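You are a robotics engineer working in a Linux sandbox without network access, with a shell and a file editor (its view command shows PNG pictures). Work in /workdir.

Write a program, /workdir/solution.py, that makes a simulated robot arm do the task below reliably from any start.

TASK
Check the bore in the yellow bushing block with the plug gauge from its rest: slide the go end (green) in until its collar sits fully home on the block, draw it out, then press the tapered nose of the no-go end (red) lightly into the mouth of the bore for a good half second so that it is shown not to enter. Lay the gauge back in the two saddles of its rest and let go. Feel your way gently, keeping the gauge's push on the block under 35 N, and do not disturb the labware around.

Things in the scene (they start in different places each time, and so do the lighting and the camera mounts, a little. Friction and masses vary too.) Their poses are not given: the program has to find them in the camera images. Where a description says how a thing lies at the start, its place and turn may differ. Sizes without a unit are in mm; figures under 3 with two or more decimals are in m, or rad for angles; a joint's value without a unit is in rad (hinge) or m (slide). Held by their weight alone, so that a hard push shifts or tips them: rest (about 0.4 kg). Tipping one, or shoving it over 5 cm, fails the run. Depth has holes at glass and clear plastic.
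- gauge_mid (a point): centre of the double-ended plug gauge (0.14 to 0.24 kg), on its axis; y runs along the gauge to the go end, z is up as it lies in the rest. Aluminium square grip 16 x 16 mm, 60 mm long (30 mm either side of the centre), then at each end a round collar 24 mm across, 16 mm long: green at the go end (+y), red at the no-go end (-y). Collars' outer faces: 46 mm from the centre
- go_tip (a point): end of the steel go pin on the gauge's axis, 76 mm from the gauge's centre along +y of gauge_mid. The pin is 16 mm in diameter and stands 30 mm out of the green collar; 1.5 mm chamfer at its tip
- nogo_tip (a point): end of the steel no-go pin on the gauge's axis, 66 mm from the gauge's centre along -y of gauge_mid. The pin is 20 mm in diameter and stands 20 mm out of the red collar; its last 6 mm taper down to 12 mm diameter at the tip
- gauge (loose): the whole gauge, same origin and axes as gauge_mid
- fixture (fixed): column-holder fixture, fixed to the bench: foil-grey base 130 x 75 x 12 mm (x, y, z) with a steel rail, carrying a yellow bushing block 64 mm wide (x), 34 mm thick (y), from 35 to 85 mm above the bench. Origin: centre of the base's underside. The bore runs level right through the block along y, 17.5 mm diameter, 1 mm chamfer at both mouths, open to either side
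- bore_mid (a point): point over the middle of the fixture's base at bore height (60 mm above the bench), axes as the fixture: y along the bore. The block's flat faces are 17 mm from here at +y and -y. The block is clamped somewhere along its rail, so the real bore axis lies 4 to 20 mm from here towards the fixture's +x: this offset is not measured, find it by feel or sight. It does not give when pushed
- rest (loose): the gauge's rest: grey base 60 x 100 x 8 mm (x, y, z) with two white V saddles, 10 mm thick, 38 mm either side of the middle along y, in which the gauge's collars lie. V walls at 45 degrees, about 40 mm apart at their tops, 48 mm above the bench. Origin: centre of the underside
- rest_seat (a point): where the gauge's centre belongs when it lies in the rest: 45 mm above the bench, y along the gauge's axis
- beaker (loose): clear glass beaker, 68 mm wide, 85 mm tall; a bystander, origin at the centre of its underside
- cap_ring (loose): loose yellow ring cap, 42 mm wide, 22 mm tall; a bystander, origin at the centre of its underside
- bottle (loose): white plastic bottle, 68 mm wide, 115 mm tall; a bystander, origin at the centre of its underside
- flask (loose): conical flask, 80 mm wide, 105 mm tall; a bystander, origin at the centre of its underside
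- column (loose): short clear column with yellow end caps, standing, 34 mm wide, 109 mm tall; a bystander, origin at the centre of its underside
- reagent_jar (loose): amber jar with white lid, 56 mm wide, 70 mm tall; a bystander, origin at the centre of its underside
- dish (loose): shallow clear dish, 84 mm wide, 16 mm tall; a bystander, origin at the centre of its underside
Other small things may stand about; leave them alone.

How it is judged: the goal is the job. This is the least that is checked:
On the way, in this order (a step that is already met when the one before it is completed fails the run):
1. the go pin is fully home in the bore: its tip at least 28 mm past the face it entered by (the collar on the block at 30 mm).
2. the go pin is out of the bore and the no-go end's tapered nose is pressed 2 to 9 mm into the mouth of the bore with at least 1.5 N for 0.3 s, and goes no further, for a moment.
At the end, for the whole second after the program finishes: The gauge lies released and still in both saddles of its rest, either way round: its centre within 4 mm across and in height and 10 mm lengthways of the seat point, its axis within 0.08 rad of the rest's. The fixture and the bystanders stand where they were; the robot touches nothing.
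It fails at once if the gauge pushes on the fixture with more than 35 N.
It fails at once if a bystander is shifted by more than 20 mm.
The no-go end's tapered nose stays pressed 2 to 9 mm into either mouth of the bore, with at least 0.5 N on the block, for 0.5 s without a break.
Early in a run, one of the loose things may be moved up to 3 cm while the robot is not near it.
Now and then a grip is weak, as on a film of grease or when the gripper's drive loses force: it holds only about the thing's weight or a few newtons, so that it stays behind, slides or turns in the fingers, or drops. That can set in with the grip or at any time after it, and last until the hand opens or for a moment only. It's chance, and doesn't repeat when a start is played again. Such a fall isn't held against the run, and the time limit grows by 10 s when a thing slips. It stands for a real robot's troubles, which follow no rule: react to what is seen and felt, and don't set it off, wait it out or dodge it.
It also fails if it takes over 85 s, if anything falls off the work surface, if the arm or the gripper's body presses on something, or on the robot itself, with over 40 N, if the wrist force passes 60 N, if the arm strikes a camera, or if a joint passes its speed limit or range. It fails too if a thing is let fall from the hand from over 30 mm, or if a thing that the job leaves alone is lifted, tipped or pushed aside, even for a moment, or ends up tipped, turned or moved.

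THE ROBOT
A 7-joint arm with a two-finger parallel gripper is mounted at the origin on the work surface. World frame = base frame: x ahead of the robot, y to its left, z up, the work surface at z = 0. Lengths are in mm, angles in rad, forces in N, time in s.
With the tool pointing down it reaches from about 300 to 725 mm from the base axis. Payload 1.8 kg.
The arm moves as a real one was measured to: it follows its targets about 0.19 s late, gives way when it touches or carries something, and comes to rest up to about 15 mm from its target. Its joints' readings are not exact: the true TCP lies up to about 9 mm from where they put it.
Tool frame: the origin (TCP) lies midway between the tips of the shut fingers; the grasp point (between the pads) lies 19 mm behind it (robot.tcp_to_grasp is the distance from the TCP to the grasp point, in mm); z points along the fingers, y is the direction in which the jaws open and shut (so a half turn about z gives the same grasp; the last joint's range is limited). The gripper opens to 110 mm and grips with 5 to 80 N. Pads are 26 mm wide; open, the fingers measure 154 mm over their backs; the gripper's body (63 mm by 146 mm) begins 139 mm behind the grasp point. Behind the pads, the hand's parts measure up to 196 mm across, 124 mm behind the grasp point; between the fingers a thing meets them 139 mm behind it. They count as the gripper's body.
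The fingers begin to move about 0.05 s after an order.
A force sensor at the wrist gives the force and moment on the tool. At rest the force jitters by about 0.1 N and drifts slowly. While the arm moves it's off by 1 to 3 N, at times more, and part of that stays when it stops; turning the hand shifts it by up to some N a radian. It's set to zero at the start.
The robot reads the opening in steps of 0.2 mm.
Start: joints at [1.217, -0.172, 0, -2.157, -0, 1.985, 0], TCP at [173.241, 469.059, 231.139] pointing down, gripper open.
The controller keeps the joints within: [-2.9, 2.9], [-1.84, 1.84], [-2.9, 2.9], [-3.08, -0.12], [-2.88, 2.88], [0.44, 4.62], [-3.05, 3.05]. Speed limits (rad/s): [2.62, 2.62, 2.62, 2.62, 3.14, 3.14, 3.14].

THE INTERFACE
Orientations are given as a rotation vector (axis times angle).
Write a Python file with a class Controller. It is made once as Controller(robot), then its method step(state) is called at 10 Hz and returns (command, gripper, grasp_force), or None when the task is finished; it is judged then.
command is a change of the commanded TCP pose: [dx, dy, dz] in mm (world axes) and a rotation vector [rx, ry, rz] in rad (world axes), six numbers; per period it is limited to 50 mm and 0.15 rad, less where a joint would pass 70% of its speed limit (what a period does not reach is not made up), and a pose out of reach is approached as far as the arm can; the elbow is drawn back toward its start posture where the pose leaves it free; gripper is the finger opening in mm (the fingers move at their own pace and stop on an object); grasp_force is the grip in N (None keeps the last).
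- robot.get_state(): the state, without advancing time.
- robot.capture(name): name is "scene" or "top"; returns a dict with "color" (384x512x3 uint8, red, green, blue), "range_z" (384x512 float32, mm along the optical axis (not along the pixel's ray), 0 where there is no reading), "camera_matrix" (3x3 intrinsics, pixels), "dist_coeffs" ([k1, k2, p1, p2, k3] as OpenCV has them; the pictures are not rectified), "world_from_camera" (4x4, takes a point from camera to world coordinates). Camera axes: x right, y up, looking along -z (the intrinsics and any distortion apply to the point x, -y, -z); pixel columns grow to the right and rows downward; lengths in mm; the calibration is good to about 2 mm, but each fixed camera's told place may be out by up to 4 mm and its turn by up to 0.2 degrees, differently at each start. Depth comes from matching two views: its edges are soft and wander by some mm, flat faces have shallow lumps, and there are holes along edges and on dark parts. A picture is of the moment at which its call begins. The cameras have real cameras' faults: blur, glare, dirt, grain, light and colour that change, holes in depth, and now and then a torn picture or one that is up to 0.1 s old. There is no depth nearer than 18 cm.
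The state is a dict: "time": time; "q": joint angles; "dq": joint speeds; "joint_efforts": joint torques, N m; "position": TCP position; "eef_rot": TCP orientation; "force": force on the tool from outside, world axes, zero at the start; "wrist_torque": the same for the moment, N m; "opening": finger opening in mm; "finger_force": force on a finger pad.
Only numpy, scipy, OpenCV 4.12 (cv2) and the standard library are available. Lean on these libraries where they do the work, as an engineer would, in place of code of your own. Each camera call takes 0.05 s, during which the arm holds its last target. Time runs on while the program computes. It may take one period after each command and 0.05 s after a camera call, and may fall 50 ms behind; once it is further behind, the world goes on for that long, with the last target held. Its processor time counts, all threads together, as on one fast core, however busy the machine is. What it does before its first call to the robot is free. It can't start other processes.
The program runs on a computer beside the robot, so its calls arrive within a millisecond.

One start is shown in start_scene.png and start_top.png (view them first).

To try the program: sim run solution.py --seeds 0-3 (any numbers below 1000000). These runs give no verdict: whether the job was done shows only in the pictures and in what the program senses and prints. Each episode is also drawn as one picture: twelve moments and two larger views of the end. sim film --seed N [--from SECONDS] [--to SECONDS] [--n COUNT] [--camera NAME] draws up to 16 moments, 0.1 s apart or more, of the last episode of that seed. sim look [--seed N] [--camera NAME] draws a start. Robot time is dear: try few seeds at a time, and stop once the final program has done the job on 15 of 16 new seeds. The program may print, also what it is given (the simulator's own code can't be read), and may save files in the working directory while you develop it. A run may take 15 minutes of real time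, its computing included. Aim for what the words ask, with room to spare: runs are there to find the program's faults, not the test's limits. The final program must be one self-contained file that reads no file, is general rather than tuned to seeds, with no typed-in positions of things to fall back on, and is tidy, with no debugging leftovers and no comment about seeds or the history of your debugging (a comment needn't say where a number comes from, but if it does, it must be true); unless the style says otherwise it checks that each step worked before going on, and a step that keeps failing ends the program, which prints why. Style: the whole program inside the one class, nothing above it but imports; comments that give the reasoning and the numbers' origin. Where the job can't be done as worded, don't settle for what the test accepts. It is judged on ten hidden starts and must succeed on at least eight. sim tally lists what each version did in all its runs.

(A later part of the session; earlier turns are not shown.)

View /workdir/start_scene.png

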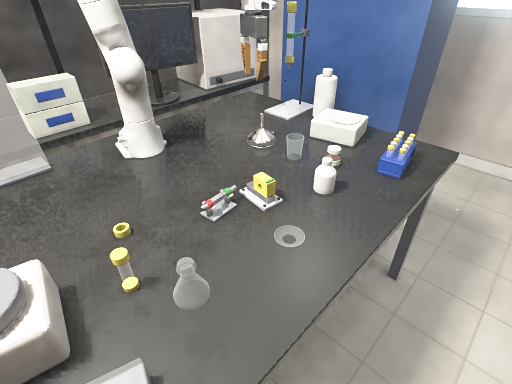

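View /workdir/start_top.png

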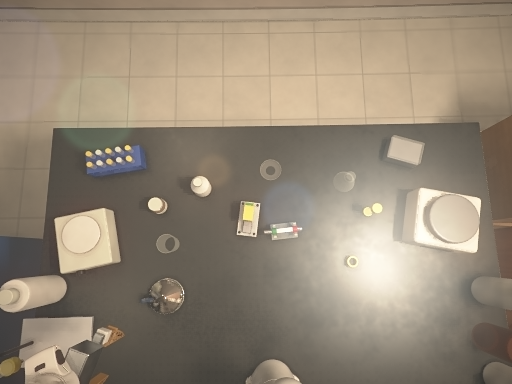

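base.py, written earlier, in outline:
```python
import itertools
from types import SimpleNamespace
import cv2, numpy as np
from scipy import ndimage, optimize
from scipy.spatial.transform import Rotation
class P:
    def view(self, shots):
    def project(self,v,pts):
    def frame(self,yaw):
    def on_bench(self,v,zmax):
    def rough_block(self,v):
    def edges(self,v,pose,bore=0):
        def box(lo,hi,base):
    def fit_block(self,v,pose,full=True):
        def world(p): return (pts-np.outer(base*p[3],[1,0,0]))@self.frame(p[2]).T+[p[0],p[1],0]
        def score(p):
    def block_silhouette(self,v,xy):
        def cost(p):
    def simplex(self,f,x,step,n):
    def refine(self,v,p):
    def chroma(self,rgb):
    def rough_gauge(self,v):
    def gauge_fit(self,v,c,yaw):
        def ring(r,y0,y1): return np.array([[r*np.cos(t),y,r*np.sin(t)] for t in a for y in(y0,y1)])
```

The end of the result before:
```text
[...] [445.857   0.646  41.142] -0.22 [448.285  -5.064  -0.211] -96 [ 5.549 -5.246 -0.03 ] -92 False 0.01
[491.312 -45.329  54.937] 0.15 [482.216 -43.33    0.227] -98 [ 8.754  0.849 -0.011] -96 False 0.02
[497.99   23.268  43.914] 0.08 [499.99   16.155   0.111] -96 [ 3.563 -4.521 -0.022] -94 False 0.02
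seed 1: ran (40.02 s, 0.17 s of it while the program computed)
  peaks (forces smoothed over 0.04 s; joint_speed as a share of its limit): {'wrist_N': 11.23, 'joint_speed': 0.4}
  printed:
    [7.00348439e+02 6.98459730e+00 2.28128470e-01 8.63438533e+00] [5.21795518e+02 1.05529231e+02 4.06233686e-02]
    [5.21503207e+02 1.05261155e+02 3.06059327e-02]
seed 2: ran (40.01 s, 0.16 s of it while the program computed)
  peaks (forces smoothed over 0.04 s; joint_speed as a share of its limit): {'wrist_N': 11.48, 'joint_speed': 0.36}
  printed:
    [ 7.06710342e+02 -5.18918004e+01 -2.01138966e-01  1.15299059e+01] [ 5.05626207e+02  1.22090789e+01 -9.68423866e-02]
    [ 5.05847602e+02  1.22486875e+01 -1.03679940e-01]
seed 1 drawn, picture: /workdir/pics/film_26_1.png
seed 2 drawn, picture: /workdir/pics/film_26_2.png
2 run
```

```bash
cd /workdir; cat > t3.py <<'E'
from base import *
import pickle,glob
np.set_printoptions(precision=1,suppress=True,linewidth=200,floatmode='fixed')
s=P();rows=[]
for k,f in enumerate(sorted(glob.glob('data/e*.pkl'))):
    log,pics=pickle.load(open(f,'rb'))
    if k==0:
      for i,(tag,st,c,cR) in enumerate(log):
        if i%2==0 or tag in('touch','close'): print(tag,'%.1f'%st['time'],c,st['position']-c,(Rotation.from_rotvec(st['eef_rot'])*Rotation.from_rotvec(cR).inv()).as_rotvec()*1000,st['force'],st['wrist_torque']*100,'%.1f %.1f'%(st['opening'],st['finger_force']))
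    for cam in('scene','top'):
      o=[]
      for n,tag in zip(pics,('ramp0','lift','carry','touch','slide')):
        v=s.view(pics[n][cam]);p=[l[1]['position'] for l in log if l[0]==tag][0]
        u=s.project(v,p+[0,0,20])[0].astype(int)-50
        o.append(cv2.resize(v.rgb[u[1]:u[1]+100,u[0]:u[0]+100,::-1].astype(np.uint8),None,fx=4,fy=4,interpolation=cv2.INTER_CUBIC))
      rows.append(np.hstack(o))
cv2.imwrite('t.png',np.vstack(rows))
E
python3 t3.py
```

View /workdir/t.png

```text
 0.0 [173.2 468.8 231.0] [0.0 0.0 0.0] [0.0 0.0 0.0] [0.0 0.0 0.0] [ 0.4 -0.9  0.3] 110.6 0.0
move 0.5 [178.6 463.1 230.8] [-5.4  5.7  0.2] [-0.0  0.0 -6.4] [-0.5  0.3  0.2] [ 1.3  3.0 -0.6] 69.1 0.0
move 0.7 [194.7 446.3 230.3] [-16.8  19.1  -0.9] [ -2.6   2.8 -26.6] [-0.4  0.5 -0.9] [ 6.9  8.1 -0.2] 60.2 0.0
move 0.9 [220.4 419.6 229.5] [-25.3  31.7  -3.2] [ -7.3  10.1 -42.4] [-1.3  0.9 -0.8] [ 9.1  3.7 -0.3] 60.0 0.0
move 1.1 [254.1 384.5 228.4] [-29.9  40.0  -2.8] [ -8.3  13.3 -55.1] [-1.4  0.0 -0.6] [7.9 1.1 0.0] 60.0 0.0
move 1.3 [293.6 343.3 227.2] [-33.1  44.4  -1.5] [ -7.7  13.0 -64.4] [-0.0  0.3  1.6] [ 5.2 -0.5  0.9] 60.0 0.0
move 1.5 [336.5 298.6 225.8] [-35.6  45.5  -0.7] [ -6.6  13.3 -70.2] [ 0.3 -0.6  0.6] [ 1.2 -2.6 -0.5] 60.0 0.0
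move 1.7 [380.1 253.1 224.5] [-37.2  43.8  -0.2] [ -4.6  14.8 -72.5] [-0.8 -0.3 -0.6] [-1.4 -5.2  0.5] 60.0 0.0
move 1.9 [421.7 209.8 223.1] [-40.9  38.7  -1.3] [  0.6  18.4 -70.4] [0.9 0.5 1.1] [-5.9 -7.8 -0.0] 60.0 0.0
move 2.1 [458.6 171.4 222.0] [-43.3  33.3  -0.5] [ 13.4  16.8 -64.5] [-0.4  0.9 -0.6] [-11.8  -3.4  -0.1] 60.0 0.0
move 2.3 [488.5 140.2 221.0] [-38.4  25.1   0.5] [ 11.3   8.3 -54.0] [2.1 0.5 0.9] [-11.6  -5.2  -1.2] 60.0 0.0
move 2.5 [509.6 118.3 220.4] [-30.1  14.2   0.1] [ -2.0   2.2 -40.6] [0.4 0.5 1.7] [-11.8  -4.5  -0.7] 60.0 0.0
move 2.7 [520.4 107.0 220.0] [-20.1   5.1  -0.9] [ -6.1   1.9 -28.1] [ 1.0 -0.8  0.6] [-9.7 -5.1  0.1] 60.0 0.0
move 2.9 [521.8 105.5 217.3] [-9.2 -4.4  0.4] [ -8.4   2.3 -17.8] [ 0.4 -0.3 -0.0] [-11.6  -8.9  -1.0] 60.0 0.0
move 3.1 [521.8 105.5 197.3] [-6.7 -5.2 16.9] [-11.1   5.5 -13.3] [0.5 0.1 0.5] [-4.7  3.7 -0.2] 60.0 0.0
move 3.3 [521.8 105.5 165.0] [-3.1 -2.9 34.2] [-12.5   3.5 -11.2] [0.2 0.6 0.2] [-0.8 -3.9 -0.5] 60.0 0.0
move 3.5 [521.8 105.5 132.7] [-2.4 -2.9 33.6] [-14.9   6.2 -10.5] [-2.0  0.2  0.3] [-0.1 -3.0 -0.9] 60.0 0.0
move 3.7 [521.8 105.5 112.7] [-3.4 -3.7 19.5] [-18.0  10.9 -10.3] [ 0.7  0.6 -0.7] [-0.9 -3.1 -0.2] 60.0 0.0
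move 3.9 [521.8 105.5 110.0] [-4.0 -4.3  1.8] [-20.6  14.1 -10.2] [-0.5  0.8 -1.6] [-0.8 -2.8 -0.7] 60.0 0.0
move 4.1 [521.8 105.5 110.0] [-3.1 -4.3 -1.5] [-20.4  13.1 -10.3] [0.7 0.6 0.0] [-0.3 -6.9 -0.6] 60.0 0.0
move 4.3 [521.8 105.5 110.0] [-2.7 -4.2 -1.6] [-19.0  12.3 -10.7] [ 0.5  0.5 -0.0] [-1.0 -1.7 -0.4] 60.0 0.0
move 4.5 [521.8 105.5 110.0] [-2.8 -3.9 -1.7] [-17.9  12.5 -10.7] [0.5 0.5 0.0] [-0.9 -2.7 -0.0] 60.0 0.0
move 4.7 [521.8 105.5 110.0] [-2.8 -3.6 -1.9] [-16.9  12.8 -10.6] [ 0.4  0.5 -0.1] [-1.3 -2.2  0.9] 60.0 0.0
ramp0 5.2 [522.8 105.5 110.0] [-3.8 -3.4 -2.0] [-15.5  13.2 -10.8] [0.3 0.5 0.1] [-1.5 -2.9 -0.2] 60.0 0.0
ramp0 5.4 [524.8 105.5 110.0] [-5.6 -3.3 -2.0] [-14.9  12.7 -10.8] [ 0.4  0.5 -0.1] [-1.2 -2.2 -1.8] 60.0 0.0
ramp0 5.6 [526.8 105.5 110.0] [-7.3 -3.4 -2.0] [-13.9  12.0 -11.6] [0.3 0.6 0.0] [-1.8 -1.9 -0.5] 60.0 0.0
ramp0 5.8 [528.8 105.5 110.0] [-8.8 -3.6 -2.0] [-13.0  11.3 -12.0] [ 0.2  0.5 -0.1] [-2.2 -2.6 -0.9] 60.0 0.0
ramp0 6.0 [530.8 105.5 110.0] [-9.7 -3.6 -1.1] [-11.9   9.5 -12.1] [ 0.2  0.7 -0.0] [-2.6 -1.3 -0.2] 60.0 0.0
ramp0 6.2 [532.8 105.5 110.0] [-9.9 -3.5 -0.3] [-11.0   7.2 -12.1] [0.2 0.8 0.4] [-2.5 -1.5  0.5] 60.0 0.0
ramp0 6.4 [534.8 105.5 110.0] [-9.8 -3.5 -0.3] [-10.8   6.1 -12.2] [0.3 0.7 0.2] [-3.2 -1.8  0.4] 60.0 0.0
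ramp0 6.6 [536.8 105.5 110.0] [-9.5 -3.5 -0.5] [-10.9   5.3 -12.2] [ 0.3  0.6 -0.3] [-3.5 -1.3 -0.5] 60.0 0.0
ramp0 6.8 [536.8 105.5 110.0] [-7.5 -3.4 -0.7] [-10.7   4.5 -12.4] [ 0.5  0.6 -0.4] [-3.1 -2.2 -0.8] 60.0 0.0
ramp0 7.0 [536.8 105.5 110.0] [-6.9 -3.2 -0.9] [-10.3   4.6 -12.4] [0.6 0.5 0.1] [-2.8 -0.8 -0.3] 60.0 0.0
ramp0 7.2 [534.8 105.5 110.0] [-4.9 -3.0 -1.0] [ -9.7   4.8 -12.2] [ 0.5  0.6 -0.0] [-2.9 -0.8 -0.8] 60.0 0.0
ramp0 7.4 [532.8 105.5 110.0] [-3.0 -2.5 -1.0] [ -9.1   5.0 -11.6] [ 0.3  0.3 -0.0] [-3.3 -0.9 -0.0] 60.0 0.0
ramp0 7.6 [530.8 105.5 110.0] [-1.1 -2.0 -1.1] [ -8.6   5.1 -10.8] [ 0.2  0.5 -0.2] [-2.8 -0.9  0.1] 60.0 0.0
ramp0 7.8 [528.8 105.5 110.0] [ 0.8 -1.6 -1.1] [ -8.1   5.3 -10.2] [0.3 0.5 0.4] [-3.9 -1.7 -0.2] 60.0 0.0
ramp0 8.0 [526.8 105.5 110.0] [ 2.6 -1.1 -1.2] [-7.6  5.5 -9.5] [0.4 0.5 0.4] [-3.4 -2.2  0.3] 60.0 0.0
ramp0 8.2 [524.8 105.5 110.0] [ 3.5 -0.9 -2.0] [-7.6  7.5 -8.9] [ 0.6  0.8 -0.3] [-3.2 -1.8 -0.9] 60.0 0.0
ramp0 8.4 [522.8 105.5 110.0] [ 4.0 -0.7 -3.2] [-7.8 10.4 -8.2] [0.5 0.5 0.4] [-4.3 -2.8 -0.2] 60.0 0.0
ramp0 8.6 [521.8 105.5 110.0] [ 3.4 -0.6 -4.4] [-7.9 13.1 -7.5] [ 0.5  0.8 -0.3] [-4.0 -1.8 -0.1] 60.0 0.0
ramp0 8.8 [521.8 105.5 110.0] [ 2.5 -0.5 -4.6] [-7.7 14.1 -7.2] [0.4 0.4 0.1] [-3.2 -3.5  0.9] 60.0 0.0
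ramp1 9.0 [521.8 106.5 110.0] [ 2.4 -1.5 -4.4] [-7.3 13.8 -7.2] [ 0.4  0.4 -0.1] [-3.5 -2.4 -0.9] 60.0 0.0
ramp1 9.2 [521.8 108.5 110.0] [ 2.3 -2.5 -4.4] [-6.9 13.8 -5.6] [0.6 0.4 0.3] [-3.8 -3.7 -0.9] 60.0 0.0
ramp1 9.4 [521.8 110.5 110.0] [ 1.8 -2.5 -4.4] [-6.6 13.9 -1.9] [ 0.3  0.7 -0.2] [-3.5 -3.6 -0.3] 60.0 0.0
ramp1 9.6 [521.8 112.5 110.0] [ 1.4 -2.6 -4.4] [-6.2 14.0  1.7] [0.3 0.5 0.3] [-2.8 -2.9 -1.2] 60.0 0.0
ramp1 9.8 [521.8 114.5 110.0] [ 1.1 -2.8 -4.4] [-6.0 14.1  4.9] [0.7 0.4 0.4] [-3.0 -4.0 -0.3] 60.0 0.0
ramp1 10.0 [521.8 116.5 110.0] [ 0.7 -3.0 -4.4] [-5.7 14.1  8.2] [ 0.5  0.7 -0.3] [-3.9 -3.5 -0.8] 60.0 0.0
ramp1 10.2 [521.8 118.5 110.0] [ 0.3 -3.3 -4.4] [-5.5 14.2 11.5] [0.8 0.1 0.3] [-3.3 -3.8 -1.5] 60.0 0.0
ramp1 10.4 [521.8 120.5 110.0] [-0.1 -3.5 -4.4] [-5.2 14.2 14.1] [ 0.4  0.4 -0.1] [-2.7 -3.1 -0.7] 60.0 0.0
ramp1 10.6 [521.8 120.5 110.0] [-0.5 -1.8 -4.4] [-5.1 14.3 14.8] [ 0.8  0.6 -0.2] [-3.0 -3.9 -0.7] 60.0 0.0
ramp1 10.8 [521.8 120.5 110.0] [-0.6 -1.6 -4.4] [-5.0 14.3 14.8] [ 0.4  0.6 -0.1] [-4.0 -3.7 -0.6] 60.0 0.0
ramp1 11.0 [521.8 118.5 110.0] [-0.5 -0.0 -4.4] [-4.9 14.3 13.8] [0.5 0.5 0.1] [-3.0 -3.1 -0.6] 60.0 0.0
ramp1 11.2 [521.8 116.5 110.0] [-0.1  0.4 -4.4] [-4.9 14.3 10.9] [0.5 0.7 0.2] [-3.9 -3.5 -0.6] 60.0 0.0
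ramp1 11.4 [521.8 114.5 110.0] [ 0.3  0.6 -4.4] [-4.9 14.3  7.4] [ 0.7  0.6 -0.3] [-3.5 -3.2 -0.4] 60.0 0.0
ramp1 11.6 [521.8 112.5 110.0] [ 0.7  0.9 -4.4] [-4.8 14.3  4.2] [ 0.1  0.5 -0.1] [-3.0 -3.5 -0.0] 60.0 0.0
ramp1 11.8 [521.8 110.5 110.0] [ 1.0  1.3 -4.4] [-4.8 14.4  1.0] [ 0.5  0.6 -0.0] [-4.4 -3.3 -0.4] 60.0 0.0
ramp1 12.0 [521.8 108.5 110.0] [ 1.4  1.6 -4.4] [-4.8 14.4 -2.3] [ 1.0  0.2 -0.1] [-4.4 -3.3 -0.0] 60.0 0.0
ramp1 12.2 [521.8 106.5 110.0] [ 1.7  1.9 -4.4] [-4.8 14.4 -5.5] [0.7 0.6 0.4] [-4.2 -2.4 -0.1] 60.0 0.0
ramp1 12.4 [521.8 105.5 110.0] [ 2.1  1.2 -4.4] [-4.7 14.4 -8.8] [0.3 0.2 0.5] [-4.0 -3.3 -0.6] 60.0 0.0
ramp1 12.6 [521.8 105.5 110.0] [ 2.3  0.2 -4.4] [ -4.7  14.4 -10.6] [0.5 0.6 0.3] [-4.1 -3.6 -0.7] 60.0 0.0
ramp2 12.8 [521.8 105.5 111.0] [ 2.3  0.2 -5.4] [ -4.7  14.4 -10.5] [0.4 0.7 0.2] [-3.9 -2.9 -0.7] 60.0 0.0
ramp2 13.0 [521.8 105.5 113.0] [ 2.5  0.4 -6.7] [ -4.3  13.1 -10.3] [0.3 0.2 0.1] [-4.5 -3.7  0.3] 60.0 0.0
ramp2 13.2 [521.8 105.5 115.0] [ 3.3  0.6 -6.9] [ -3.4   9.9 -10.4] [0.9 0.3 0.4] [-4.0 -1.5 -0.6] 60.0 0.0
ramp2 13.4 [521.8 105.5 117.0] [ 4.1  0.8 -7.0] [ -2.5   6.4 -10.4] [ 0.3  0.3 -0.2] [-5.0 -2.1 -1.4] 60.0 0.0
ramp2 13.6 [521.8 105.5 119.0] [ 4.8  1.0 -7.2] [ -1.7   3.2 -10.3] [ 0.3  0.3 -0.2] [-5.7 -0.8  0.1] 60.0 0.0
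ramp2 13.8 [521.8 105.5 121.0] [ 5.4  1.2 -7.5] [ -0.9   0.2 -10.3] [ 0.8  0.1 -0.5] [-4.6 -0.1 -0.1] 60.0 0.0
ramp2 14.0 [521.8 105.5 123.0] [ 6.1  1.4 -7.8] [ -0.1  -2.9 -10.3] [ 0.5  0.2 -0.3] [-4.1  0.6  0.0] 60.0 0.0
ramp2 14.2 [521.8 105.5 125.0] [ 6.2  1.4 -8.1] [  0.3  -4.5 -10.3] [0.4 0.3 0.0] [-4.9  0.8 -0.6] 60.0 0.0
ramp2 14.4 [521.8 105.5 125.0] [ 5.9  1.4 -6.5] [  0.5  -4.9 -10.3] [ 0.2  0.5 -0.3] [-5.2  2.1  0.7] 60.0 0.0
ramp2 14.6 [521.8 105.5 125.0] [ 5.9  1.4 -6.0] [  0.7  -5.2 -10.2] [ 0.3  0.6 -0.2] [-5.8  1.2  0.1] 60.0 0.0
ramp2 14.8 [521.8 105.5 123.0] [ 5.8  1.4 -4.0] [  0.7  -5.1 -10.3] [ 0.3  0.4 -0.2] [-5.4  1.8 -0.1] 60.0 0.0
ramp2 15.0 [521.8 105.5 121.0] [ 5.8  1.4 -2.0] [  0.7  -5.0 -10.3] [ 0.4  0.2 -0.0] [-4.8  1.1 -0.7] 60.0 0.0
ramp2 15.2 [521.8 105.5 119.0] [ 4.8  1.2 -0.9] [  0.3  -3.2 -10.3] [ 0.2  0.5 -0.4] [-4.1  1.6 -0.8] 60.0 0.0
ramp2 15.4 [521.8 105.5 117.0] [ 3.3  0.9 -0.1] [ -0.2  -0.3 -10.3] [0.7 0.3 0.3] [-5.1  0.7 -0.2] 60.0 0.0
ramp2 15.6 [521.8 105.5 115.0] [1.9 0.6 0.7] [ -0.8   2.4 -10.3] [ 0.3  0.4 -0.1] [-5.0 -0.6 -0.8] 60.0 0.0
ramp2 15.8 [521.8 105.5 113.0] [0.5 0.3 1.5] [ -1.3   5.0 -10.3] [ 0.4  0.4 -0.5] [-5.1 -1.0 -0.4] 60.0 0.0
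ramp2 16.0 [521.8 105.5 111.0] [-0.9  0.0  2.3] [ -1.8   7.6 -10.4] [0.4 0.4 0.1] [-4.7 -1.3  0.7] 60.0 0.0
ramp2 16.2 [521.8 105.5 110.0] [-2.2 -0.2  2.1] [ -2.4  10.3 -10.4] [ 0.1  0.3 -0.1] [-3.6 -1.8  0.1] 60.0 0.0
ramp2 16.4 [521.8 105.5 110.0] [-2.8 -0.4  1.3] [ -2.7  11.9 -10.4] [ 0.4  0.5 -0.1] [-4.4 -3.2  0.1] 60.0 0.0
down 16.6 [521.8 105.5 108.7] [-2.9 -0.4  2.6] [ -2.7  12.0 -10.2] [0.5 0.6 0.2] [-3.6 -1.8 -0.6] 60.0 0.0
down 16.8 [522.2 105.5  98.5] [-3.2 -0.4 11.2] [-2.7 11.9 -9.0] [0.3 0.7 0.1] [-4.4 -2.0 -1.1] 60.0 0.0
down 17.0 [522.7 105.6  81.0] [-3.5 -0.6 19.5] [-2.7 10.5 -6.9] [0.8 0.5 0.7] [-5.2 -2.3 -1.9] 60.0 0.0
down 17.2 [523.4 105.6  60.7] [-4.0 -0.9 21.7] [-3.4 10.9 -4.7] [ 0.5  0.7 -0.8] [-4.0 -2.2 -0.6] 60.0 0.0
down 17.4 [523.9 105.6  43.2] [-4.3 -1.4 18.3] [-4.4 12.3 -2.9] [ 0.1 -0.1 -0.7] [-4.2 -4.0 -0.9] 60.0 0.0
down 17.6 [524.3 105.6  33.1] [-4.2 -1.7 10.4] [-5.4 13.7 -1.8] [-0.0  0.8 -0.7] [-3.1 -3.7 -0.8] 60.0 0.0
down 17.8 [524.3 105.6  31.7] [-3.7 -1.8  1.5] [-6.0 14.8 -1.8] [ 0.5  0.6 -0.8] [-3.3 -3.9 -1.0] 60.0 0.0
down 18.0 [524.3 105.6  31.7] [-3.4 -1.7 -0.3] [-6.0 14.3 -1.8] [0.4 0.5 0.1] [-4.1 -5.3 -0.8] 60.0 0.0
down 18.2 [524.4 106.0  32.1] [-3.3 -2.0 -0.6] [-5.8 13.7 -1.7] [0.5 0.5 0.2] [-3.2 -2.4 -0.1] 60.0 0.0
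down 18.4 [524.6 106.6  32.8] [-3.5 -2.3 -1.3] [-5.7 13.7 -1.3] [0.3 0.3 0.1] [-4.2 -3.6 -0.2] 60.0 0.0
down 18.6 [524.8 107.0  33.6] [-3.8 -2.2 -2.1] [-5.6 13.8 -0.4] [0.5 0.6 0.0] [-3.7 -3.5 -1.6] 60.0 0.0
down 18.8 [525.1 107.2  34.3] [-4.1 -2.1 -2.8] [-5.5 13.8  0.2] [ 0.4  0.3 -0.0] [-4.0 -2.6 -0.8] 60.0 0.0
down 19.0 [525.4 107.3  35.1] [-4.5 -2.1 -3.6] [-5.4 13.8  0.3] [ 0.5  0.3 -0.1] [-3.5 -3.1 -0.4] 60.0 0.0
close 19.2 [525.5 107.3  35.4] [-4.6 -2.1 -3.9] [-5.4 13.8  0.4] [0.5 0.2 0.0] [-4.6 -2.9 -0.0] 50.8 0.0
close 19.3 [525.5 107.3  35.4] [-2.8 -1.8 -3.5] [-4.5  9.1  0.2] [-0.1  0.9  4.3] [ 25.3 125.9   1.4] 14.9 8.2
close 19.4 [525.5 107.3  35.4] [-3.0 -1.7 -3.4] [-4.5  9.6  0.3] [ 0.2  0.3 -2.0] [-7.9  6.9 -0.3] 13.4 60.0
close 19.5 [525.5 107.3  35.4] [-3.0 -1.7 -3.4] [-4.5  9.6  0.4] [ 0.2  0.3 -1.8] [-6.2  5.5 -0.7] 13.4 60.0
close 19.6 [525.5 107.3  35.4] [-3.0 -1.7 -3.4] [-4.5  9.6  0.4] [ 0.2  0.4 -1.8] [-5.6  5.9 -0.3] 13.4 60.0
close 19.7 [525.5 107.3  35.4] [-3.0 -1.7 -3.4] [-4.5  9.6  0.4] [ 0.1  0.4 -1.7] [-6.5  6.2 -0.7] 13.4 60.0
close 19.8 [525.5 107.3  35.4] [-3.0 -1.7 -3.4] [-4.5  9.6  0.4] [ 0.2  0.4 -1.7] [-6.7  4.8 -0.2] 13.4 60.0
close 19.9 [525.5 107.3  35.4] [-3.0 -1.7 -3.4] [-4.5  9.6  0.4] [ 0.2  0.3 -1.7] [-5.7  5.8 -0.8] 13.4 60.0
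close 20.0 [525.5 107.3  35.4] [-3.0 -1.7 -3.4] [-4.5  9.6  0.4] [ 0.2  0.3 -1.7] [-7.3  6.1  1.0] 13.4 60.0
close 20.1 [525.5 107.3  35.4] [-3.0 -1.7 -3.4] [-4.5  9.6  0.4] [ 0.1  0.4 -1.7] [-6.6  5.6 -0.7] 13.4 60.0
close 20.2 [525.5 107.3  35.4] [-3.0 -1.7 -3.4] [-4.5  9.6  0.4] [ 0.2  0.4 -1.8] [-5.0  5.8 -0.7] 13.4 60.0
close 20.3 [525.5 107.3  35.4] [-3.0 -1.7 -3.4] [-4.5  9.6  0.4] [ 0.2  0.4 -1.8] [-7.0  5.5 -0.7] 13.4 60.0
close 20.4 [525.5 107.3  35.4] [-3.0 -1.7 -3.4] [-4.5  9.6  0.4] [ 0.3  0.4 -1.9] [-6.2  6.2 -0.6] 13.4 60.0
close 20.5 [525.5 107.3  35.4] [-3.0 -1.7 -3.4] [-4.5  9.6  0.4] [ 0.1  0.4 -1.8] [-6.2  4.9  0.6] 13.4 60.0
close 20.6 [525.5 107.3  35.4] [-3.0 -1.7 -3.4] [-4.5  9.6  0.4] [ 0.1  0.3 -1.7] [-6.9  6.4 -0.5] 13.4 60.0
lift 21.1 [525.5 107.3  41.4] [-3.0 -1.7 -9.4] [-4.5  9.6  0.4] [ 0.2  0.3 -1.8] [-6.2  6.2  0.2] 13.4 60.0
lift 21.3 [525.5 107.3  47.4] [ -2.9  -1.7 -15.2] [-4.4  9.2  0.4] [ 0.2  0.2 -2.3] [-3.8 -2.7 -0.5] 13.4 60.0
lift 21.5 [525.5 107.3  53.4] [ -0.9  -1.2 -17.9] [-3.1  3.1  0.5] [ 0.1  0.7 -2.6] [-4.7 -3.9 -1.0] 13.4 60.0
lift 21.7 [525.5 107.3  59.4] [  0.4  -0.8 -17.7] [-2.0 -0.9  0.6] [ 0.4  0.2 -1.3] [-3.8 -1.3 -1.1] 13.4 60.0
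lift 21.9 [525.5 107.3  65.4] [  0.6  -0.7 -17.3] [-1.7 -1.6  0.5] [-0.2  0.3 -1.9] [-5.0 -0.3 -0.3] 13.4 60.0
lift 22.1 [525.5 107.3  85.4] [  0.3  -0.7 -29.8] [-1.8  0.2  0.5] [ 0.8  1.0 -3.3] [-4.8  0.9 -0.9] 13.4 60.0
lift 22.3 [525.5 107.3 105.4] [  1.1  -0.4 -32.7] [-1.6  1.4  0.5] [ 1.1 -0.6 -2.3] [-3.9 -1.3  0.2] 13.4 60.0
lift 22.5 [525.5 107.3 125.4] [  1.9  -0.1 -30.6] [-0.6 -0.5  0.5] [ 0.2 -0.3 -1.7] [-5.4 -1.5 -0.2] 13.4 60.0
lift 22.7 [525.5 107.3 125.4] [  2.1   0.1 -11.8] [ 0.6 -3.5  0.5] [ 0.5 -0.5 -0.7] [-3.5 -0.9 -0.5] 13.4 60.0
lift 22.9 [525.5 107.3 125.4] [ 1.4 -0.0 -7.9] [ 0.8 -4.0  0.5] [ 0.7  0.5 -2.4] [-6.3  1.4 -0.6] 13.4 60.0
lift 23.1 [525.5 107.3 125.4] [ 0.9 -0.1 -8.1] [ 0.5 -2.6  0.5] [ 0.4  0.6 -2.1] [-4.7 -0.2 -0.1] 13.4 60.0
lift 23.3 [525.5 107.3 125.4] [ 0.9 -0.1 -8.1] [ 0.5 -2.5  0.5] [ 0.4  0.6 -2.0] [-5.6 -0.9 -0.7] 13.4 60.0
carry 23.8 [535.0  98.6 125.5] [-8.5  8.0 -8.2] [ 0.5 -2.5 -9.1] [ 0.4  0.4 -1.9] [1.5 1.1 0.2] 13.4 60.0
carry 24.0 [561.7  74.0 125.7] [-29.7  24.8  -6.4] [  1.0  -5.8 -31.6] [-0.4  2.5 -2.6] [ 8.6 16.8  0.2] 13.4 60.0
carry 24.2 [601.1  37.9 126.0] [-45.6  35.5  -2.7] [ -0.7 -11.7 -45.3] [-1.4  1.5 -0.8] [ 6.1 13.8 -0.5] 13.4 60.0
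carry 24.4 [646.3  -3.7 126.4] [-53.3  36.3  -0.7] [ -8.6 -15.1 -52.7] [ 0.5 -0.1 -2.5] [-2.8  8.0 -0.2] 13.4 60.0
carry 24.6 [689.6 -43.4 126.7] [-53.6  32.2  -0.4] [-14.4 -13.8 -53.8] [ 0.0  0.9 -3.6] [-6.6  3.1  0.2] 13.4 60.0
carry 24.8 [723.4 -74.4 126.9] [-46.2  24.1  -1.1] [-16.1  -9.7 -47.7] [ 1.2  1.1 -2.9] [-9.2 -2.3 -1.3] 13.4 60.0
carry 25.0 [741.9 -91.4 127.1] [-31.9  10.4  -3.0] [-18.3  -4.1 -35.8] [ 1.5 -1.2 -2.0] [-13.5  -9.6  -0.7] 13.4 60.0
carry 25.2 [744.3 -93.6 125.1] [-14.2  -4.1  -4.1] [-20.8   0.0 -21.7] [ 1.6 -0.0 -1.8] [-15.9  -9.7  -1.0] 13.4 60.0
carry 25.4 [744.3 -93.6 110.6] [-6.3 -4.9  5.6] [-19.0   0.6 -15.9] [ 0.7  0.9 -1.1] [ -5.3 -10.0   0.4] 13.4 60.0
carry 25.6 [744.3 -93.6  87.1] [-8.5 -1.3 17.0] [-14.7  14.7 -12.1] [ 0.6  1.1 -1.9] [-0.8  2.0 -0.5] 13.4 60.0
carry 25.8 [744.3 -93.6  63.6] [-7.1 -1.0 19.5] [-12.4  19.6 -11.6] [-0.1  1.4 -2.0] [-4.3 -9.9 -0.6] 13.4 60.0
carry 26.0 [744.3 -93.6  49.0] [-6.2 -1.5  8.8] [-10.8  21.1 -12.2] [ 0.5  0.6 -1.8] [-7.0 -8.6 -0.3] 13.4 60.0
carry 26.2 [744.3 -93.6  47.1] [-6.2 -1.1 -4.7] [ -9.0  22.5 -12.1] [ 1.0  0.8 -2.9] [-6.3 -6.8 -1.1] 13.4 60.0
carry 26.4 [744.3 -93.6  47.1] [-5.5 -0.6 -6.6] [ -7.2  20.6 -12.0] [ 0.5  0.5 -2.4] [-8.6 -9.3 -1.0] 13.4 60.0
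carry 26.6 [745.6 -93.5  48.7] [-6.4 -0.3 -8.2] [ -5.4  19.6 -12.1] [ 0.6  0.7 -2.3] [-7.5 -5.6 -1.2] 13.4 60.0
carry 26.8 [748.2 -93.5  52.0] [ -8.8   0.3 -11.4] [ -3.7  19.1 -12.0] [ 0.3  0.4 -2.2] [-7.1 -3.5 -0.6] 13.4 60.0
carry 27.0 [750.4 -93.8  55.0] [ -8.3   1.2 -11.7] [ -2.7  13.1 -11.4] [ 0.7  0.9 -1.7] [-7.4 -2.4  0.4] 13.4 60.0
carry 27.2 [751.0 -94.3  56.4] [-4.8  1.6 -8.9] [ -2.3   4.1 -11.3] [ 0.7  0.7 -1.6] [-7.5 -2.7 -1.3] 13.4 60.0
carry 27.4 [749.8 -94.7  55.9] [-2.2  1.6 -6.9] [ -1.5   0.6 -12.0] [ 0.6  0.8 -1.9] [-8.3 -2.1 -0.4] 13.4 60.0
touch 27.9 [748.8 -94.1  55.4] [-1.3  0.5 -6.5] [  0.2   0.5 -13.3] [ 0.4  0.7 -2.0] [-10.2  -0.2  -1.2] 13.4 60.0
touch 28.0 [748.6 -93.3  55.4] [-1.0  0.0 -6.5] [  0.5   0.4 -13.0] [ 0.6  0.8 -1.8] [-10.1  -1.0   0.1] 13.4 60.0
touch 28.1 [748.4 -92.5  55.4] [-0.8 -0.1 -6.5] [  1.2   0.4 -12.4] [ 0.9  0.8 -1.8] [-9.3 -1.3 -1.2] 13.4 60.0
touch 28.2 [748.2 -91.8  55.4] [-0.5 -0.0 -6.5] [  2.0   0.3 -11.5] [ 0.7  1.1 -1.9] [-9.6 -0.7 -0.2] 13.4 60.0
touch 28.3 [748.0 -91.0  55.4] [-0.2  0.1 -6.5] [  2.9   0.2 -10.7] [ 0.8  0.4 -2.0] [-9.9 -0.6 -2.0] 13.4 60.0
touch 28.4 [747.9 -90.2  55.4] [ 0.1  0.1 -6.5] [ 3.7  0.1 -9.9] [ 0.7  0.4 -2.0] [-9.0 -1.1 -0.9] 13.4 60.0
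touch 28.5 [747.7 -89.4  55.4] [ 0.3  0.1 -6.5] [ 4.5  0.1 -9.2] [ 0.9  0.5 -1.6] [-10.4  -0.9  -0.7] 13.4 60.0
touch 28.6 [747.5 -88.6  55.4] [ 0.6  0.1 -6.5] [ 5.2 -0.0 -8.4] [ 0.4  0.6 -2.1] [-11.0  -0.7  -0.9] 13.4 60.0
touch 28.7 [747.3 -87.9  55.4] [ 0.9  0.1 -6.5] [ 6.0 -0.1 -7.7] [ 0.5  0.6 -1.9] [-11.4  -0.3  -0.2] 13.4 60.0
touch 28.8 [747.1 -87.1  55.4] [ 1.1  0.0 -6.5] [ 6.7 -0.1 -7.0] [ 0.7  0.7 -2.1] [-10.8  -1.2  -1.3] 13.4 60.0
touch 28.9 [746.9 -86.3  55.4] [ 1.4 -0.0 -6.5] [ 7.4 -0.2 -6.3] [ 0.4  0.6 -2.0] [-11.9  -0.3  -0.0] 13.4 60.0
touch 29.0 [746.8 -85.5  55.4] [ 1.6 -0.0 -6.6] [ 8.2 -0.3 -5.6] [ 0.8  0.7 -2.1] [-10.7   0.2  -1.7] 13.4 60.0
touch 29.1 [746.6 -84.7  55.4] [ 1.9 -0.1 -6.6] [ 8.9 -0.4 -4.8] [ 0.9  0.8 -2.2] [-10.8   0.5  -2.0] 13.4 60.0
touch 29.2 [746.4 -84.0  55.4] [ 2.2 -0.1 -6.6] [ 9.6 -0.4 -4.1] [ 0.2  0.9 -2.3] [-12.4   0.1  -1.6] 13.4 60.0
touch 29.3 [746.2 -83.2  55.4] [ 2.4 -0.2 -6.6] [10.4 -0.5 -3.4] [ 0.4  0.5 -2.0] [-11.7  -0.2  -0.4] 13.4 60.0
touch 29.4 [746.0 -82.4  55.4] [ 2.6 -0.2 -6.7] [11.1 -0.3 -2.7] [ 0.6  0.9 -2.0] [-11.1  -1.4  -0.2] 13.4 60.0
touch 29.5 [745.9 -81.6  55.4] [ 2.6 -0.3 -6.9] [11.9  0.1 -2.1] [ 0.6  0.8 -2.3] [-11.7  -0.6  -0.9] 13.4 60.0
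touch 29.6 [745.7 -80.8  55.4] [ 2.6 -0.3 -7.2] [12.6  0.6 -1.4] [ 0.8  0.6 -2.0] [-13.2  -1.1  -0.4] 13.4 60.0
touch 29.7 [745.5 -80.1  55.4] [ 2.7 -0.4 -7.4] [13.3  1.0 -0.7] [ 1.0  0.0 -1.9] [-41.3 -12.7  -2.1] 13.4 60.0
touch 29.8 [745.3 -79.3  55.4] [ 2.8 -1.2 -7.5] [13.0  1.1 -0.4] [ 0.7  0.1 -2.1] [-29.8  -7.3  -1.7] 13.4 60.0
touch 29.9 [745.1 -78.5  55.4] [ 3.0 -1.9 -7.5] [12.8  1.2 -0.1] [ 0.9 -0.3 -1.8] [-33.8  -9.3  -1.2] 13.4 60.0
touch 30.0 [745.0 -77.7  55.4] [ 3.2 -2.7 -7.5] [12.4  1.3  0.4] [ 0.9 -0.3 -2.0] [-41.7 -13.2  -2.1] 13.4 60.0
touch 30.1 [744.8 -77.0  55.4] [ 3.3 -3.4 -7.5] [11.9  1.4  1.0] [ 0.9 -0.5 -1.8] [-47.0 -14.8  -1.9] 13.4 60.0
touch 30.2 [744.6 -76.2  55.4] [ 3.5 -4.2 -7.5] [11.4  1.5  1.6] [ 1.0 -0.6 -1.8] [-53.4 -18.5  -2.5] 13.4 60.0
touch 30.3 [744.4 -75.4  55.4] [ 3.6 -5.0 -7.6] [10.7  1.6  2.3] [ 1.1 -0.8 -1.7] [-61.3 -21.1  -3.9] 13.4 60.0
touch 30.4 [744.2 -74.6  55.4] [ 3.8 -5.7 -7.6] [9.8 1.7 3.0] [ 1.3 -1.0 -1.8] [-68.7 -22.8  -2.9] 13.4 60.0
touch 30.5 [744.1 -73.8  55.4] [ 4.0 -6.5 -7.6] [9.0 1.8 3.8] [ 1.4 -1.4 -1.8] [-74.2 -26.6  -4.1] 13.4 60.0
touch 30.6 [743.9 -73.1  55.4] [ 4.2 -7.2 -7.6] [8.2 1.9 4.6] [ 1.5 -1.5 -1.4] [-82.5 -29.7  -4.0] 13.4 60.0
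touch 30.7 [743.7 -72.3  55.4] [ 4.3 -8.0 -7.6] [7.4 2.0 5.3] [ 1.6 -1.6 -1.6] [-89.5 -32.8  -4.5] 13.4 60.0
touch 30.8 [743.5 -71.5  55.4] [ 4.5 -8.8 -7.6] [6.5 2.1 5.8] [ 1.5 -2.0 -1.5] [-96.9 -32.6  -4.7] 13.4 60.0
touch 30.9 [743.3 -70.7  55.4] [ 4.7 -9.5 -7.6] [5.7 2.3 6.0] [ 1.8 -2.3 -1.3] [-103.2  -34.2   -5.0] 13.4 60.0
touch 31.0 [743.2 -69.9  55.4] [  4.9 -10.3  -7.6] [4.7 2.4 6.1] [ 1.6 -2.5 -1.4] [-110.1  -33.1   -3.1] 13.4 60.0
touch 31.1 [743.0 -69.2  55.4] [  5.0 -11.1  -7.6] [3.8 2.5 6.1] [ 1.7 -2.7 -1.3] [-117.7  -35.9   -3.4] 13.4 60.0
touch 31.2 [742.8 -68.4  55.4] [  5.2 -11.8  -7.4] [2.8 2.5 6.0] [ 1.8 -2.8 -1.2] [-126.2  -42.5   -5.4] 13.4 60.0
touch 31.3 [742.6 -67.6  55.4] [  5.4 -12.6  -7.4] [1.8 2.4 5.8] [ 1.9 -3.1 -1.2] [-134.0  -42.9   -3.6] 13.4 60.0
touch 31.4 [742.4 -66.8  55.4] [  5.5 -13.4  -7.3] [0.7 2.2 5.7] [ 2.0 -3.5 -1.0] [-140.6  -43.7   -3.0] 13.4 60.0
touch 31.5 [742.2 -66.0  55.4] [  5.7 -14.1  -7.2] [-0.3  1.8  5.6] [ 2.0 -3.7 -1.0] [-148.9  -46.6   -3.6] 13.4 60.0
touch 31.6 [742.1 -65.3  55.4] [  5.9 -14.9  -7.1] [-1.3  1.3  5.5] [ 1.9 -3.9 -1.4] [-156.0  -46.2   -2.7] 13.4 60.0
touch 31.7 [741.9 -64.5  55.4] [  6.1 -15.6  -7.0] [-2.4  0.9  5.4] [ 1.8 -4.3 -1.2] [-163.1  -48.8   -3.7] 13.4 60.0
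touch 31.8 [741.7 -63.7  55.4] [  6.3 -16.4  -7.0] [-3.4  0.4  5.3] [ 1.8 -4.4 -1.0] [-170.6  -50.1   -3.7] 13.4 60.0
touch 31.9 [741.5 -62.9  55.4] [  6.5 -17.2  -6.9] [-4.4 -0.0  5.2] [ 2.1 -4.6 -1.2] [-178.6  -51.4   -3.4] 13.4 60.0
touch 32.0 [741.3 -62.1  55.4] [  6.6 -17.9  -6.8] [-5.4 -0.5  5.1] [ 2.0 -4.8 -1.2] [-185.6  -53.9   -4.3] 13.4 60.0
touch 32.1 [741.2 -61.4  55.4] [  6.8 -18.7  -6.7] [-6.5 -1.0  5.0] [ 2.2 -5.1 -1.3] [-194.8  -55.6   -4.5] 13.4 60.0
touch 32.2 [741.0 -60.6  55.4] [  7.0 -19.5  -6.6] [-7.5 -1.4  4.9] [ 2.0 -5.4 -1.1] [-201.3  -57.3   -3.6] 13.4 60.0
touch 32.3 [740.8 -59.8  55.4] [  7.2 -20.2  -6.5] [-8.5 -1.9  4.8] [ 2.1 -5.7 -1.1] [-208.5  -58.3   -4.1] 13.4 60.0
touch 32.4 [740.6 -59.0  55.4] [  7.4 -21.0  -6.5] [-9.5 -2.4  4.7] [ 2.3 -5.7 -1.1] [-216.2  -60.7   -3.7] 13.4 60.0
touch 32.5 [740.4 -58.2  55.4] [  7.5 -21.8  -6.4] [-10.5  -2.8   4.6] [ 2.4 -6.0 -1.0] [-225.1  -61.6   -3.1] 13.4 60.0
touch 32.6 [740.3 -57.5  55.4] [  7.7 -22.5  -6.3] [-11.5  -3.3   4.6] [ 2.3 -6.3 -1.1] [-232.0  -62.5   -4.1] 13.4 60.0
touch 32.7 [740.1 -56.7  55.4] [  7.9 -23.3  -6.2] [-12.5  -3.7   4.5] [ 2.4 -6.6 -0.9] [-239.8  -65.7   -4.7] 13.4 60.0
touch 32.8 [739.9 -55.9  55.4] [  8.1 -24.1  -6.1] [-13.5  -4.2   4.4] [ 2.6 -6.6 -1.0] [-247.3  -66.6   -5.5] 13.4 60.0
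touch 32.9 [739.7 -55.1  55.4] [  8.3 -24.8  -6.1] [-14.5  -4.6   4.3] [ 2.7 -7.1 -0.8] [-256.6  -68.7   -5.1] 13.4 60.0
touch 33.0 [739.5 -54.4  55.4] [  8.4 -25.6  -6.0] [-15.5  -5.1   4.2] [ 2.5 -7.4 -0.8] [-263.9  -70.2   -4.8] 13.4 60.0
touch 33.1 [739.4 -53.6  55.4] [  8.6 -26.3  -5.9] [-16.5  -5.6   4.1] [ 2.5 -7.6 -1.0] [-271.4  -70.6   -5.1] 13.4 60.0
touch 33.2 [739.2 -52.8  55.4] [  8.8 -27.1  -5.8] [-17.5  -6.0   4.0] [ 2.7 -7.8 -0.7] [-279.8  -73.3   -4.7] 13.4 60.0
touch 33.3 [739.0 -52.0  55.4] [  9.0 -27.9  -5.8] [-18.5  -6.5   4.0] [ 2.8 -8.1 -0.9] [-287.2  -75.0   -4.5] 13.4 60.0
touch 33.4 [738.8 -51.2  55.4] [  9.2 -28.6  -5.7] [-19.5  -6.9   3.9] [ 2.8 -8.3 -1.0] [-294.8  -75.9   -4.2] 13.4 60.0
touch 33.5 [738.6 -50.5  55.4] [  9.4 -29.4  -5.6] [-20.5  -7.4   3.8] [ 2.8 -8.6 -1.0] [-303.5  -77.5   -4.3] 13.4 60.0
touch 33.6 [738.4 -49.7  55.4] [  9.5 -30.2  -5.5] [-21.4  -7.8   3.8] [ 2.9 -8.8 -0.9] [-310.7  -78.0   -5.0] 13.4 60.0
touch 33.7 [738.3 -48.9  55.4] [  9.7 -30.9  -5.5] [-22.4  -8.3   3.7] [ 3.1 -9.0 -0.9] [-318.2  -81.0   -4.7] 13.4 60.0
touch 33.8 [738.1 -48.1  55.4] [  9.9 -31.7  -5.4] [-23.4  -8.7   3.6] [ 3.3 -9.2 -0.9] [-325.4  -83.2   -4.5] 13.4 60.0
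touch 33.9 [738.1 -48.1  55.4] [  9.9 -31.7  -5.3] [-24.4  -9.2   3.6] [ 3.0 -9.6 -0.8] [-333.1  -84.0   -5.0] 13.4 60.0
touch 34.0 [738.1 -48.1  55.4] [  9.9 -31.7  -5.2] [-25.1  -9.5   3.6] [ 3.2 -9.6 -1.1] [-333.8  -86.4   -4.9] 13.4 60.0
touch 34.1 [738.1 -48.1  55.4] [  9.9 -31.7  -5.2] [-25.2  -9.7   3.5] [ 3.1 -9.4 -0.9] [-332.3  -87.1   -5.7] 13.4 60.0
touch 34.2 [738.1 -48.1  55.4] [  9.9 -31.7  -5.2] [-25.2  -9.8   3.4] [ 3.2 -9.6 -1.0] [-331.5  -86.4   -6.2] 13.4 60.0
touch 34.3 [738.1 -48.1  55.4] [  9.9 -31.7  -5.2] [-25.3  -9.8   3.4] [ 3.3 -9.6 -1.0] [-333.7  -87.0   -6.5] 13.4 60.0
touch 34.4 [738.1 -48.1  55.4] [  9.9 -31.7  -5.2] [-25.3  -9.9   3.4] [ 3.2 -9.5 -1.0] [-332.0  -86.8   -6.1] 13.4 60.0
slide 34.5 [737.3 -48.3  55.4] [ 10.7 -31.5  -5.2] [-25.3  -9.9   3.4] [ 3.3 -9.5 -0.9] [-332.4  -86.6   -6.1] 13.4 60.0
slide 34.7 [735.7 -48.7  55.4] [ 12.2 -31.2  -5.2] [-25.4 -11.2   3.2] [ 3.6 -9.5 -1.0] [-329.8  -97.6   -7.3] 13.4 60.0
slide 34.9 [734.2 -49.0  55.4] [ 13.6 -30.9  -5.1] [-25.6 -13.8   2.3] [ 4.1 -9.4 -1.0] [-326.0 -111.8  -12.5] 13.4 60.0
slide 35.1 [732.6 -49.4  55.4] [ 15.0 -30.5  -5.1] [-25.8 -16.8   1.3] [ 4.6 -9.4 -1.1] [-322.4 -127.2  -16.1] 13.4 60.0
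slide 35.3 [731.1 -49.7  55.4] [ 16.4 -30.2  -5.0] [-26.1 -19.9   0.2] [ 5.2 -9.1 -1.5] [-318.2 -143.1  -20.6] 13.4 60.0
slide 35.5 [729.5 -50.1  55.4] [ 17.6 -29.9  -5.0] [-26.3 -22.2  -0.6] [ 5.3 -9.2 -1.3] [-318.7 -146.5  -22.1] 13.4 60.0
slide 35.7 [728.0 -50.5  55.4] [ 17.6 -29.9  -5.2] [-26.7 -21.9  -1.1] [ 5.1 -9.0 -1.2] [-319.4 -145.7  -22.0] 13.4 60.0
slide 35.9 [726.4 -50.8  55.4] [ 17.6 -29.9  -5.4] [-27.0 -21.6  -1.6] [ 5.0 -8.9 -1.3] [-321.6 -147.2  -21.7] 13.4 60.0
slide 36.1 [724.8 -51.2  55.4] [ 17.6 -29.9  -5.6] [-27.4 -21.4  -2.1] [ 4.8 -9.2 -1.8] [-322.6 -146.5  -21.4] 13.4 60.0
slide 36.3 [723.3 -51.6  55.4] [ 17.6 -29.9  -5.7] [-27.7 -21.2  -2.5] [ 5.3 -9.1 -2.0] [-322.0 -146.9  -21.6] 13.4 60.0
slide 36.5 [721.7 -51.9  55.4] [ 17.7 -29.9  -5.8] [-28.0 -21.1  -3.0] [ 5.3 -9.2 -2.0] [-323.0 -147.2  -20.8] 13.4 60.0
slide 36.7 [720.2 -52.3  55.4] [ 17.7 -29.9  -5.8] [-28.4 -20.9  -3.5] [ 5.3 -9.2 -1.9] [-324.3 -147.2  -20.9] 13.4 60.0
slide 36.9 [718.6 -52.6  55.4] [ 17.7 -29.9  -5.9] [-28.7 -20.8  -4.0] [ 4.8 -9.4 -1.8] [-325.1 -146.5  -20.9] 13.4 60.0
slide 37.1 [717.0 -53.0  55.4] [ 17.8 -29.8  -5.9] [-29.0 -20.7  -4.5] [ 5.1 -9.2 -2.1] [-326.1 -148.4  -22.1] 13.4 60.0
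slide 37.3 [715.5 -53.4  55.4] [ 17.8 -29.8  -5.9] [-29.3 -20.5  -5.0] [ 5.2 -8.9 -2.0] [-327.0 -147.8  -21.9] 13.4 60.0
slide 37.5 [713.9 -53.7  55.4] [ 17.7 -29.8  -5.9] [-29.6 -20.3  -5.6] [ 5.4 -9.2 -1.7] [-328.1 -147.0  -22.1] 13.4 60.0
slide 37.7 [712.4 -54.1  55.4] [ 17.6 -29.8  -5.9] [-29.9 -19.9  -6.1] [ 5.4 -8.9 -2.0] [-329.0 -145.4  -21.3] 13.4 60.0
slide 37.9 [710.8 -54.5  55.4] [ 17.5 -29.8  -5.9] [-30.2 -19.5  -6.6] [ 5.1 -9.2 -1.8] [-329.3 -144.8  -23.4] 13.4 60.0
slide 38.1 [710.8 -54.5  55.4] [ 16.1 -30.1  -5.9] [-30.4 -19.2  -7.1] [ 4.8 -9.2 -1.8] [-331.2 -145.9  -23.5] 13.4 60.0
slide 38.3 [710.8 -54.5  55.4] [ 15.8 -30.1  -5.9] [-30.5 -19.8  -7.2] [ 5.2 -9.3 -1.9] [-331.5 -150.0  -23.7] 13.4 60.0
```

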